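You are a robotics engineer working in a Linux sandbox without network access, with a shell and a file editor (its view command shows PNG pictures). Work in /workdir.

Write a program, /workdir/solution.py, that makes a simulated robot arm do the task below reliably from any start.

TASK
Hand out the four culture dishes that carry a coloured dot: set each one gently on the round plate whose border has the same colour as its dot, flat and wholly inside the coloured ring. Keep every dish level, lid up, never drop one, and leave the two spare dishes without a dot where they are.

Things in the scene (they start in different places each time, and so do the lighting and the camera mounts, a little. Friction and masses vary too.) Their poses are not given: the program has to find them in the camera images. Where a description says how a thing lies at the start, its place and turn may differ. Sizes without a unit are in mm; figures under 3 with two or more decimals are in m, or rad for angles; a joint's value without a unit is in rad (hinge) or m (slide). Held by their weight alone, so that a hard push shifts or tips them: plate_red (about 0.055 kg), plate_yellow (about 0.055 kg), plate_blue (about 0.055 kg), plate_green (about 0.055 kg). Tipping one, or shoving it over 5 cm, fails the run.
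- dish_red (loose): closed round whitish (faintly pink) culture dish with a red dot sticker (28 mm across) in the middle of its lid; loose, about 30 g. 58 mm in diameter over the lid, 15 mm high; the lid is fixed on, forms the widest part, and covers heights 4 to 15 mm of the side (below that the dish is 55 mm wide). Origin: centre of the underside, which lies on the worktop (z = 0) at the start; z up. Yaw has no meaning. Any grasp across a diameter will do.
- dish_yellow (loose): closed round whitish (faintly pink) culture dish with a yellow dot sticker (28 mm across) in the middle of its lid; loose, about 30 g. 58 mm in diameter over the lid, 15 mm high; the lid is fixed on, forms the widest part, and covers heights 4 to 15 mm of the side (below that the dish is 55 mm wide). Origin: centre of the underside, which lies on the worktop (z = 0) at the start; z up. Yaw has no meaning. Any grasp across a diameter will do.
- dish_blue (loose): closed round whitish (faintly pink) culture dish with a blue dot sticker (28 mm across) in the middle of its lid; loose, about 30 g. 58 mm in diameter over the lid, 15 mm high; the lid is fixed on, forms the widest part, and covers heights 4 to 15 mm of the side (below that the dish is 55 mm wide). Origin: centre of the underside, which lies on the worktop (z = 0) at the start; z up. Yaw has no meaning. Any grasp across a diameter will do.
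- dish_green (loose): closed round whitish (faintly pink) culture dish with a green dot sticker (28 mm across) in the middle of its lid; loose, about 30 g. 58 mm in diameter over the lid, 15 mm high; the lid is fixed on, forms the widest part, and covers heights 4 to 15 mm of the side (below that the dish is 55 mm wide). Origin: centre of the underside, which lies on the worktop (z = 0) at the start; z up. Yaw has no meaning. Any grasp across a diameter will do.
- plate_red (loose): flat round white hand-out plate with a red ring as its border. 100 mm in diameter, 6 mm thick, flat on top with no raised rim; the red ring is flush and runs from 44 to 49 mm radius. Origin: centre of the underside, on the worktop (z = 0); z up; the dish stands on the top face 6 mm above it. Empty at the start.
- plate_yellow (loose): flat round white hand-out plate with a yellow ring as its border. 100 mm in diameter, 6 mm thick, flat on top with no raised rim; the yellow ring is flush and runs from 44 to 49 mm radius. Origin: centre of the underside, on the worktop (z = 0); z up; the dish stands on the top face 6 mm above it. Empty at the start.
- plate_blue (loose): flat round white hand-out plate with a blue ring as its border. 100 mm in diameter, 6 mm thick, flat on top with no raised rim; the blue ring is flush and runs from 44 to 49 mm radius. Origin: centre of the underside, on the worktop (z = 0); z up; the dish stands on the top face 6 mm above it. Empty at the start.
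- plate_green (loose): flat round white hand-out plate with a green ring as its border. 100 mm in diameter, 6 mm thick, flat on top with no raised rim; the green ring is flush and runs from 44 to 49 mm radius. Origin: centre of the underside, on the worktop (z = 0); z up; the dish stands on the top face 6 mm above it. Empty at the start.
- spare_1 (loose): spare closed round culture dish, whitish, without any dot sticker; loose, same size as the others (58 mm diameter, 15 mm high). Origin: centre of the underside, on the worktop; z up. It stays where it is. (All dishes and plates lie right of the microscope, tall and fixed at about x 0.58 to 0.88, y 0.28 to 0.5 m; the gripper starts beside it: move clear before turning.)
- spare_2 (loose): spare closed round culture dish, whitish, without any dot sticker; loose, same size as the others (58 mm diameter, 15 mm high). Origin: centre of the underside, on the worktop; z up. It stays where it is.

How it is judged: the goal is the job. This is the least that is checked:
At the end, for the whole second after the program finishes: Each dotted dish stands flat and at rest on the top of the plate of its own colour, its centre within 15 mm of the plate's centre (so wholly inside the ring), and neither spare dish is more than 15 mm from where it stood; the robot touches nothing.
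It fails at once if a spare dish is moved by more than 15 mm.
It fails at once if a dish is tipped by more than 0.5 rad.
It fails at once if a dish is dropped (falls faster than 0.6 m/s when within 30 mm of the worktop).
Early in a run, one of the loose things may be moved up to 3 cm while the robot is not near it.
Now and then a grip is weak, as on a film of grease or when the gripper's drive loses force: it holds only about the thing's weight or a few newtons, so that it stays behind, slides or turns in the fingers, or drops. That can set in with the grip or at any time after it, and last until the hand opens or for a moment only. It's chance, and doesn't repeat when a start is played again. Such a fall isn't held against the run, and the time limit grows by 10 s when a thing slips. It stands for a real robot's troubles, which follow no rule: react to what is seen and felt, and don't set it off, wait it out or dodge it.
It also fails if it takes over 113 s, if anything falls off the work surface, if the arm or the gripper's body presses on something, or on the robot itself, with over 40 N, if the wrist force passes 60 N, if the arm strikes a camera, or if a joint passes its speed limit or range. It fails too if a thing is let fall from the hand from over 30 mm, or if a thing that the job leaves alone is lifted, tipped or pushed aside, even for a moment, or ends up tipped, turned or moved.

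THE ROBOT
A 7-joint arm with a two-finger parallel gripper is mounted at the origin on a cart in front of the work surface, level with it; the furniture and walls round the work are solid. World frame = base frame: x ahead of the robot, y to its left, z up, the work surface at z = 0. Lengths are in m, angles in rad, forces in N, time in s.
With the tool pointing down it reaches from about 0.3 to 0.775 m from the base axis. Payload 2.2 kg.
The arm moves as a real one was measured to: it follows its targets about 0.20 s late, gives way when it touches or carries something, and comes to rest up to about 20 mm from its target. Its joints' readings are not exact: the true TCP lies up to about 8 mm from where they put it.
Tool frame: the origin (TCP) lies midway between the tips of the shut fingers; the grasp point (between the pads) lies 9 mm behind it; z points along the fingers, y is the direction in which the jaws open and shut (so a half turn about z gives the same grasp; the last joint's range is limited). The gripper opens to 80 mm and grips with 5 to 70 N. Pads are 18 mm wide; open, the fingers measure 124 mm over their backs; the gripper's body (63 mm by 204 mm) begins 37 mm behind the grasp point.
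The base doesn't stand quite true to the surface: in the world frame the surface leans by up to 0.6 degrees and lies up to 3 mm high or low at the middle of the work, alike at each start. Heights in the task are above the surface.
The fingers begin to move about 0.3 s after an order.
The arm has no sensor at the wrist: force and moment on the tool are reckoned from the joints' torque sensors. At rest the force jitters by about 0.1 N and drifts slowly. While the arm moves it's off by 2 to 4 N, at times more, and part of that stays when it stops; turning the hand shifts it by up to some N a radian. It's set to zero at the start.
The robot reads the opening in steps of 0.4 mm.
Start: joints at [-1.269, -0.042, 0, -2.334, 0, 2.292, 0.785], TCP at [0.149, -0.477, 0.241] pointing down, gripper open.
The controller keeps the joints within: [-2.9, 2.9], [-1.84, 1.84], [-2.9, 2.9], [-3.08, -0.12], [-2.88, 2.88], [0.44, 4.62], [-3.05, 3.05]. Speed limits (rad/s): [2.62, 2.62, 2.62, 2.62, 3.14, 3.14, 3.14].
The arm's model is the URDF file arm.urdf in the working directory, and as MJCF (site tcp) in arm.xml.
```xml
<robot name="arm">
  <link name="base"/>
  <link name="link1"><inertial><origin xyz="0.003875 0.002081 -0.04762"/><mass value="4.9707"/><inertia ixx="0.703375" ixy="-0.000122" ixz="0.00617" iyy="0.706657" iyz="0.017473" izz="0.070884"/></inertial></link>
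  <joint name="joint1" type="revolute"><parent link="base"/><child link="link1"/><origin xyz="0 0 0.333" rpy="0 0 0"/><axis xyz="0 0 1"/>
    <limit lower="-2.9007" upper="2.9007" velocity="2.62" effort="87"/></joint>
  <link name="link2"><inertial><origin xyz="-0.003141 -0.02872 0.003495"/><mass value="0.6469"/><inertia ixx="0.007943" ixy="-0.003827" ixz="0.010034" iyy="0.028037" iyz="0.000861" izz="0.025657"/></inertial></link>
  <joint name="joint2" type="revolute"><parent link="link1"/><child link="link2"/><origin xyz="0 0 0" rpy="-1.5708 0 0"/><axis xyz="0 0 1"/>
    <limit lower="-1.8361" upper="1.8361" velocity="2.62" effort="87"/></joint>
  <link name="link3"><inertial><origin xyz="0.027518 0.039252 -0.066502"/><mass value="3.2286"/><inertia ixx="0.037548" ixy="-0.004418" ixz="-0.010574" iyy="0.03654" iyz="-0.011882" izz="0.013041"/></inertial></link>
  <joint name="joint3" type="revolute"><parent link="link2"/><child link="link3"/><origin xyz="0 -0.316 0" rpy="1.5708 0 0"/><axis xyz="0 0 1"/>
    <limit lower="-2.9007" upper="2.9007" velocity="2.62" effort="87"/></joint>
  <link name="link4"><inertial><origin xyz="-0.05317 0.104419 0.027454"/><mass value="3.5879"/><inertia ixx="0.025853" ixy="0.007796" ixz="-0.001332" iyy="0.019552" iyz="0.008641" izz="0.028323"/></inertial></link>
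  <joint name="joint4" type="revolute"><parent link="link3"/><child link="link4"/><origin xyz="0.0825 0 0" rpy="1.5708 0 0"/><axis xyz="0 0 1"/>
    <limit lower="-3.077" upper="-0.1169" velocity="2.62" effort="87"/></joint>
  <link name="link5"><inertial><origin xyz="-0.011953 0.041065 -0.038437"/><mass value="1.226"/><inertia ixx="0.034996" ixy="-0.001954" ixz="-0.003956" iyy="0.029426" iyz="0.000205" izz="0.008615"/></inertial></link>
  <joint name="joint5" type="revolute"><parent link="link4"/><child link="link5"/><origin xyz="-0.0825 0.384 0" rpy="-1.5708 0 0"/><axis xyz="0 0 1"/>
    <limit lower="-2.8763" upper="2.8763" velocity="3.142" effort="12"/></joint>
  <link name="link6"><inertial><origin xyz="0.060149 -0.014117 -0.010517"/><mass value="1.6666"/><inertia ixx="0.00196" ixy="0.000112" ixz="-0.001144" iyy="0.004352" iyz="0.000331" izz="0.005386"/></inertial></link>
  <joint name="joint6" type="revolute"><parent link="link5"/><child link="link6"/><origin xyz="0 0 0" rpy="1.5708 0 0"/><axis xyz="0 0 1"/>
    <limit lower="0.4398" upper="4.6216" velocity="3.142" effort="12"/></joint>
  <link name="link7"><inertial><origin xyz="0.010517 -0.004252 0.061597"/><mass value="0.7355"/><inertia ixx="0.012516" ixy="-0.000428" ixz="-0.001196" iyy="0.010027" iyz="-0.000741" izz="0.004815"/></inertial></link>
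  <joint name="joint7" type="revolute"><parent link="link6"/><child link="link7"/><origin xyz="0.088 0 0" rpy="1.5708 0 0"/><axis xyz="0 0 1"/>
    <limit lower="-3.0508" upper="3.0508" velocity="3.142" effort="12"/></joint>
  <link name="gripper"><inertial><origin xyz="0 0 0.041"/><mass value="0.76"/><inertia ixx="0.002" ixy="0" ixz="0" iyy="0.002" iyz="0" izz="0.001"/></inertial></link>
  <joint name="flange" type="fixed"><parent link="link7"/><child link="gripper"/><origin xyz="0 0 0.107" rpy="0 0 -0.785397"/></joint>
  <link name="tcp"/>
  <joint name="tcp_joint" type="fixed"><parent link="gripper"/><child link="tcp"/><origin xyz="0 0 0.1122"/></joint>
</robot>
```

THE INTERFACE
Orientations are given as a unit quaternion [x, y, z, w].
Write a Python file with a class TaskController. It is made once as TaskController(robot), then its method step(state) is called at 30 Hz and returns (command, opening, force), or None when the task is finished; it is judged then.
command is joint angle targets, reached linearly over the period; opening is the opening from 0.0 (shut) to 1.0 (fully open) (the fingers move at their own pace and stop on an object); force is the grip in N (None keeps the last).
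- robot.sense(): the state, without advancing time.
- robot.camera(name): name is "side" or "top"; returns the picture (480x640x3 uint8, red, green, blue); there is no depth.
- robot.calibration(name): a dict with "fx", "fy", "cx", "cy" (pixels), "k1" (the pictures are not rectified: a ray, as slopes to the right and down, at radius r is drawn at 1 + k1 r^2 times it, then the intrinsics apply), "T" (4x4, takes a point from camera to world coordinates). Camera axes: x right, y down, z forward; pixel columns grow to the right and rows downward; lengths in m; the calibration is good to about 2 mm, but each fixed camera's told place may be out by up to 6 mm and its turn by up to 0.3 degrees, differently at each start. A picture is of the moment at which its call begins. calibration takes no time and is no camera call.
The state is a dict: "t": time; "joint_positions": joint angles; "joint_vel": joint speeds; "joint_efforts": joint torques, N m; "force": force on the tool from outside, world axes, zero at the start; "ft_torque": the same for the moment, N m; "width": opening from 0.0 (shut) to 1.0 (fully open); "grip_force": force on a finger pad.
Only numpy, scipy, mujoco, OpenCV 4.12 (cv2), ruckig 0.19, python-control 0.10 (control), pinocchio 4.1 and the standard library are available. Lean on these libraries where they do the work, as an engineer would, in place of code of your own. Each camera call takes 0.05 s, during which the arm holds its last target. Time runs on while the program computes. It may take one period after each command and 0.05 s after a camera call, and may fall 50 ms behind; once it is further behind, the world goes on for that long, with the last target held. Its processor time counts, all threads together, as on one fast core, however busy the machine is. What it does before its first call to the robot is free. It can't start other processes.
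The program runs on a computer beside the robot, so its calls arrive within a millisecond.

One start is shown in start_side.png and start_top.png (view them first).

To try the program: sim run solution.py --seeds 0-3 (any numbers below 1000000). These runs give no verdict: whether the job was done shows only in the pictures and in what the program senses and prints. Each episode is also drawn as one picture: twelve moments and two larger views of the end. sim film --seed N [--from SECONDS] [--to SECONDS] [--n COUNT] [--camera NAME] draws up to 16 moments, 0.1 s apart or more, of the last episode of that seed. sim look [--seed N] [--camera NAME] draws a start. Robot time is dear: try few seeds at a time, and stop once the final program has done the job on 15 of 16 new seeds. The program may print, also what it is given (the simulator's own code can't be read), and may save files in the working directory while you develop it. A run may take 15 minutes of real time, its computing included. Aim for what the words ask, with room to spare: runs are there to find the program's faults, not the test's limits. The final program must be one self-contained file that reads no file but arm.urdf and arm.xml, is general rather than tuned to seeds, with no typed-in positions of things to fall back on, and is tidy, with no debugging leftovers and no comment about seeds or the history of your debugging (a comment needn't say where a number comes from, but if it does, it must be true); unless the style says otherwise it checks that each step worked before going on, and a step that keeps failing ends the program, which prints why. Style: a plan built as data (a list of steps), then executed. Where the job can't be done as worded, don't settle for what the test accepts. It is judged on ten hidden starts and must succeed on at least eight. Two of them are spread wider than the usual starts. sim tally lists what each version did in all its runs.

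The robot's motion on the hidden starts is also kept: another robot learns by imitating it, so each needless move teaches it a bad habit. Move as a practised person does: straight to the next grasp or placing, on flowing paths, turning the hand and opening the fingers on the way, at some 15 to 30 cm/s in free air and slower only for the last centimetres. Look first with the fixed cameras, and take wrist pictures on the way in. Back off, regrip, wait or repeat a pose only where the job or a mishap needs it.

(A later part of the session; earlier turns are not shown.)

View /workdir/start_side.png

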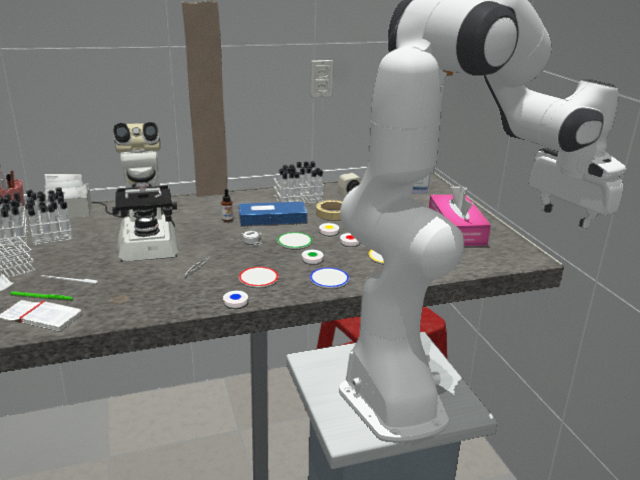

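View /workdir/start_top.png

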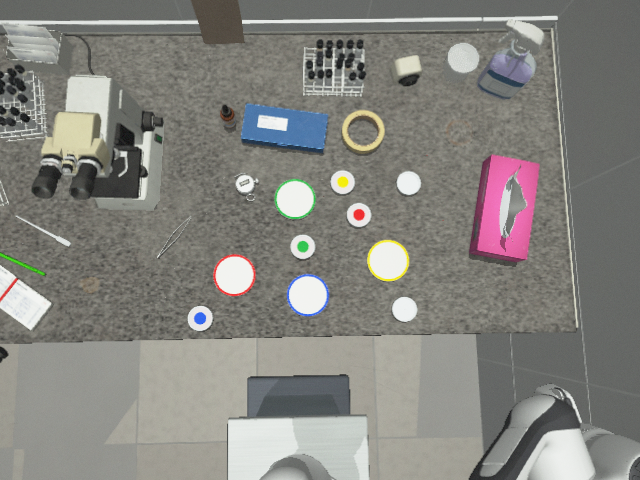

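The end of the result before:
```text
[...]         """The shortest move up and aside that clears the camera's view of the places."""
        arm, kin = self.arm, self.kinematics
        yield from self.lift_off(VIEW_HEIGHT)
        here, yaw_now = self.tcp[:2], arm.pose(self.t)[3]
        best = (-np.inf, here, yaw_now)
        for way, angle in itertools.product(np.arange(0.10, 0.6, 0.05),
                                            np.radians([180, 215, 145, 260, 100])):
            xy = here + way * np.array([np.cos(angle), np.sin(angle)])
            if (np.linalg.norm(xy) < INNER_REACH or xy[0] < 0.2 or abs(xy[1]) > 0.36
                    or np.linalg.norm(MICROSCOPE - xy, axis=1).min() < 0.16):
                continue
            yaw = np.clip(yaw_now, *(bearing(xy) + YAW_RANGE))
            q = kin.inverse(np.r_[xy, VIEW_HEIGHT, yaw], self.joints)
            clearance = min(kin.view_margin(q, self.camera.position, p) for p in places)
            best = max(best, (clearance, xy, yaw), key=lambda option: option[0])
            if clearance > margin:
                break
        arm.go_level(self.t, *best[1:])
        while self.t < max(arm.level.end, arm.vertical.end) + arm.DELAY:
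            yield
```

```bash
cd /workdir; sim run solution.py --seeds 100-107; awk 'length>100' solution.py; python - <<'E'
import pickle,glob,numpy as np,cv2,solution as S
D=pickle.load(open(sorted(glob.glob('data/run_*'))[8],'rb')); cam=S.Camera(D['cal']['top'])
sc=S.Scene(cam); sc.survey(D['pics'][0][2])
for sp in sc.spares:
    o=[]
    for _,st,im in D['pics']:
        p=S.Patch(cam,im,sp.xy,.04,.015); w=p.white(sc.bench_level)
        if abs(w.sum()*4-np.pi*29**2)<150: o.append((round(st['t']),*((np.average(p.xy.reshape(-1,2),0,w.ravel())-sp.xy)*1e3).round(1).tolist()))
    print(o[:2],o[-3:])
E
```

```text
seed 100: ran (24.31 s, 0.12 s of it while the program computed)
  peaks (forces smoothed over 0.04 s; joint_speed as a share of its limit): {'wrist_N': 6.51, 'joint_speed': 0.45}
  printed:
    23.0 s: done; dishes seen off their plates' centres by red 0.7 mm, yellow 0.9 mm, green 0.7 mm, blue 0.9 mm
seed 101: ran (32.31 s, 0.12 s of it while the program computed)
  peaks (forces smoothed over 0.04 s; joint_speed as a share of its limit): {'wrist_N': 7.64, 'joint_speed': 0.4}
  printed:
    9.7 s: carry failed: the blue dish slipped out of the fingers
    13.4 s: carry failed: the blue dish slipped out of the fingers
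    31.0 s: done; dishes seen off their plates' centres by red 2.0 mm, yellow 1.8 mm, green 2.4 mm, blue 5.5 mm
seed 102: ran (30.92 s, 0.13 s of it while the program computed)
  peaks (forces smoothed over 0.04 s; joint_speed as a share of its limit): {'wrist_N': 5.45, 'joint_speed': 0.57}
  printed:
    16.3 s: carry failed: the green dish slipped out of the fingers
    29.6 s: done; dishes seen off their plates' centres by red 2.9 mm, yellow 1.8 mm, green 2.7 mm, blue 1.4 mm
seed 103: ran (26.17 s, 0.15 s of it while the program computed)
  peaks (forces smoothed over 0.04 s; joint_speed as a share of its limit): {'wrist_N': 6.21, 'joint_speed': 0.53}
  printed:
    24.9 s: done; dishes seen off their plates' centres by red 0.8 mm, yellow 1.4 mm, green 2.5 mm, blue 1.6 mm
seed 104: ran (26.87 s, 0.11 s of it while the program computed)
  peaks (forces smoothed over 0.04 s; joint_speed as a share of its limit): {'wrist_N': 8.27, 'joint_speed': 0.36}
  printed:
    25.6 s: done; dishes seen off their plates' centres by red 1.6 mm, yellow 2.2 mm, green 3.1 mm, blue 1.9 mm
seed 105: ran (27.14 s, 0.14 s of it while the program computed)
  peaks (forces smoothed over 0.04 s; joint_speed as a share of its limit): {'wrist_N': 7.98, 'joint_speed': 0.33}
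  printed:
    25.8 s: done; dishes seen off their plates' centres by red 4.3 mm, yellow 2.0 mm, green 2.9 mm, blue 1.7 mm
seed 106: ran (32.14 s, 0.12 s of it while the program computed)
  peaks (forces smoothed over 0.04 s; joint_speed as a share of its limit): {'wrist_N': 5.26, 'joint_speed': 0.53}
  printed:
    23.9 s: inspect failed: the blue dish is off the middle of its plate
    30.8 s: done; dishes seen off their plates' centres by red 1.5 mm, yellow 1.6 mm, green 1.4 mm, blue 0.1 mm
seed 107: ran (27.82 s, 0.14 s of it while the program computed)
  peaks (forces smoothed over 0.04 s; joint_speed as a share of its limit): {'wrist_N': 5.56, 'joint_speed': 0.56}
  printed:
    26.5 s: done; dishes seen off their plates' centres by red 1.9 mm, yellow 1.9 mm, green 1.3 mm, blue 1.9 mm
seed 100 drawn, picture: /workdir/pics/film_26_100.png
seed 101 drawn, picture: /workdir/pics/film_26_101.png
seed 102 drawn, picture: /workdir/pics/film_26_102.png
seed 103 drawn, picture: /workdir/pics/film_26_103.png
seed 104 drawn, picture: /workdir/pics/film_26_104.png
seed 105 drawn, picture: /workdir/pics/film_26_105.png
seed 106 drawn, picture: /workdir/pics/film_26_106.png
seed 107 drawn, picture: /workdir/pics/film_26_107.png
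8 run
[(0, -0.3, 0.6), (1, -0.3, 0.6)] [(18, 0.4, -0.2), (19, -0.3, 0.6), (23, 3.0, 8.5)]
[(0, 1.9, -0.2), (1, 1.9, -0.2)] [(19, 1.9, -0.2), (21, 2.4, -0.2), (23, 1.9, -0.2)]
```

```bash
cd /workdir; sim film --seed 106 --from 0.5 --to 12 --n 16 --camera top; sim film --seed 101 --from 8.6 --to 16 --n 16 --camera side; python - <<'E'
import pickle,glob,numpy as np,cv2,solution as S
D=pickle.load(open(sorted(glob.glob('data/run_*'))[8],'rb')); cam=S.Camera(D['cal']['top'])
sc=S.Scene(cam); sc.survey(D['pics'][0][2])
o=[cv2.resize(S.Patch(cam,im,sc.spares[0].xy,.06,.015).rgb[::-1,::-1,::-1],None,fx=4,fy=4) for _,st,im in D['pics'][:1]+D['pics'][-5:]]
for v in o: cv2.circle(v,(122,122),58,(0,0,255))
cv2.imwrite('m.png',np.hstack(o))
E
```

```text
picture: /workdir/pics/part_0_106.png
picture: /workdir/pics/part_1_101.png
```

View /workdir/pics/part_0_106.png

View /workdir/pics/part_1_101.png

View /workdir/m.png

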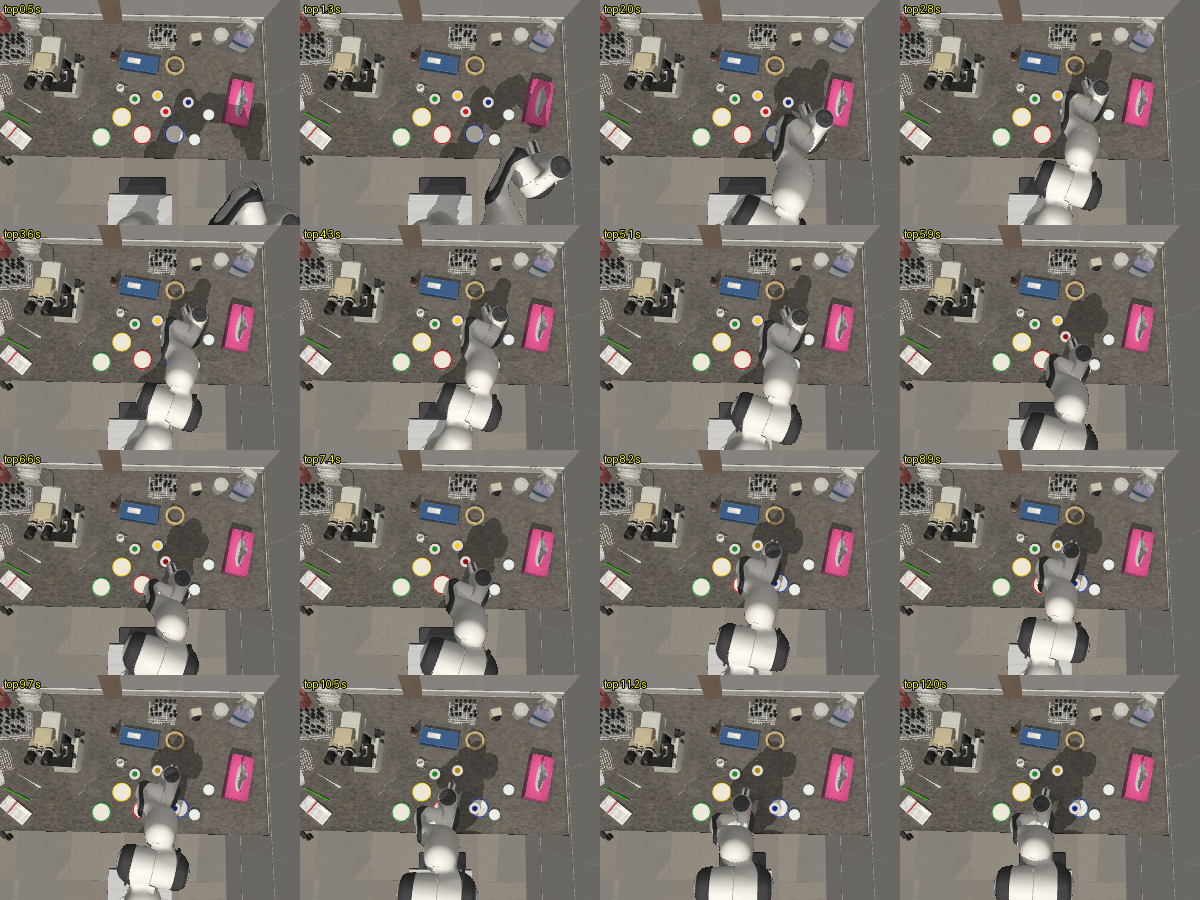

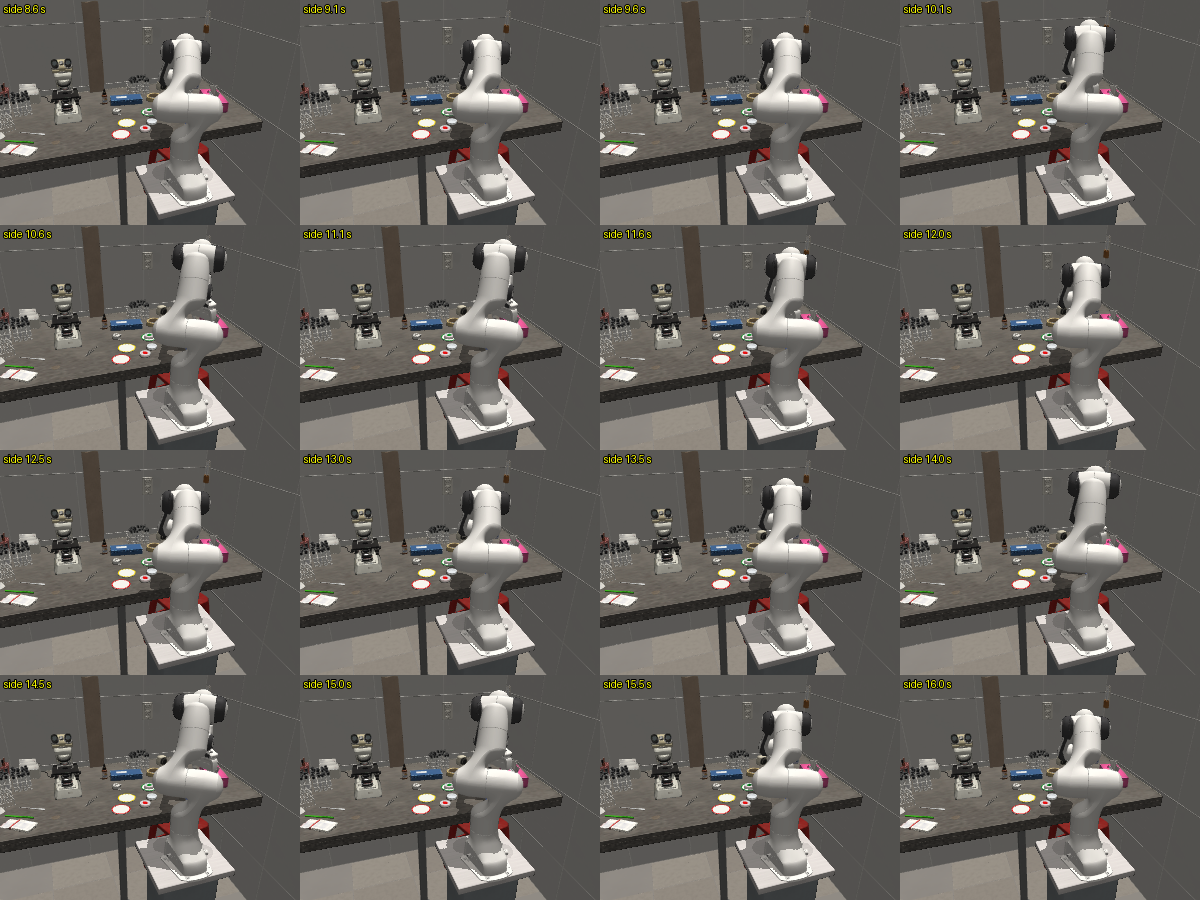

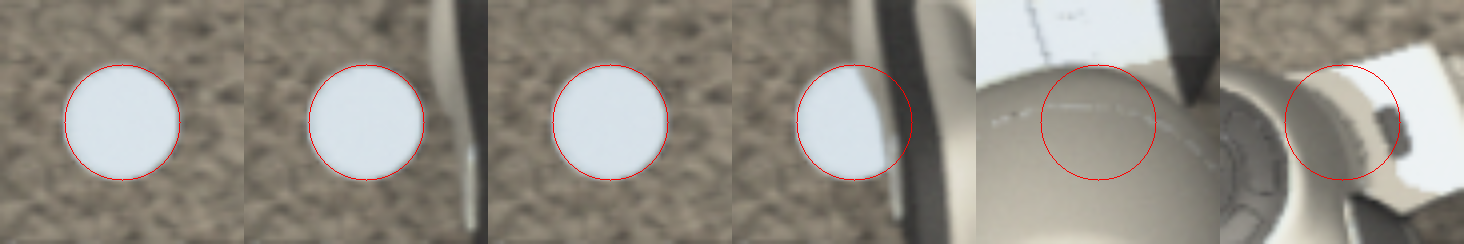

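```bash
cd /workdir; mkdir -p looks; for s in 106 $(seq 200 259); do p=$(sim look --seed $s --camera top | awk '{print $2}'); cp $p looks/$s.png; done; cat > margins.py <<'E'
import pickle,glob,cv2,numpy as np, solution as S
cal=pickle.load(open(sorted(glob.glob('data/p1_*'))[-1],'rb'))[0]; cam=S.Camera(cal['top']); rows=[]
for f in sorted(glob.glob('looks/*.png')):
    im=cv2.imread(f)[...,::-1].copy(); p=S.Patch(cam,im,S.SEARCH_CENTRE,S.SEARCH_HALF,.006); bl=np.median(p.rgb.min(2)); w=p.white(bl); r=[]
    for ker,pk in((S.DOT,S.LID),(S.RING,S.Patch.kernel((.034,.041,1)))):
        a=[];b=[];c_=[]
        for c in S.HUES:
            sc=S.correlate(p.colour(c),ker); xy,v=p.peak(sc); far=np.linalg.norm(p.xy-xy,axis=2)>.06
            a.append(v); b.append((sc*far).max()); c_.append(S.correlate(w,pk).ravel()[sc.argmax()])
        r+=[min(a),max(b),min(c_)]
    try:
        s=S.Scene(cam); s.survey(im); bl_=S.correlate(w,S.BLANK_LID); free=np.ones(w.shape,bool)
        for t in s.things(): free&=np.linalg.norm(p.xy-t.xy,axis=2)>t.radius+.012
        r+=[min(bl_[np.linalg.norm(p.xy-t.xy,axis=2)<.005].max() for t in s.spares),(bl_*free).max()]
    except S.StepFailed as e: print(f,e); r+=[np.nan]*2
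    rows.append(r)
    if r[5]<.8 or r[2]<.8 or r[0]<.8 or r[3]<.55 or r[6]-r[7]<.15: print(f,np.round(r,2))
R=np.array(rows); print('dot, rival, lid white, ring, rival, face white, spare, rival'); print(np.nanmin(R,0).round(2),np.nanmax(R,0).round(2))
E
python margins.py
```

```text
dot, rival, lid white, ring, rival, face white, spare, rival
[0.98 0.64 1.   0.74 0.1  0.96 0.96 0.68] [1.   0.84 1.   0.98 0.3  1.   1.   0.78]
```

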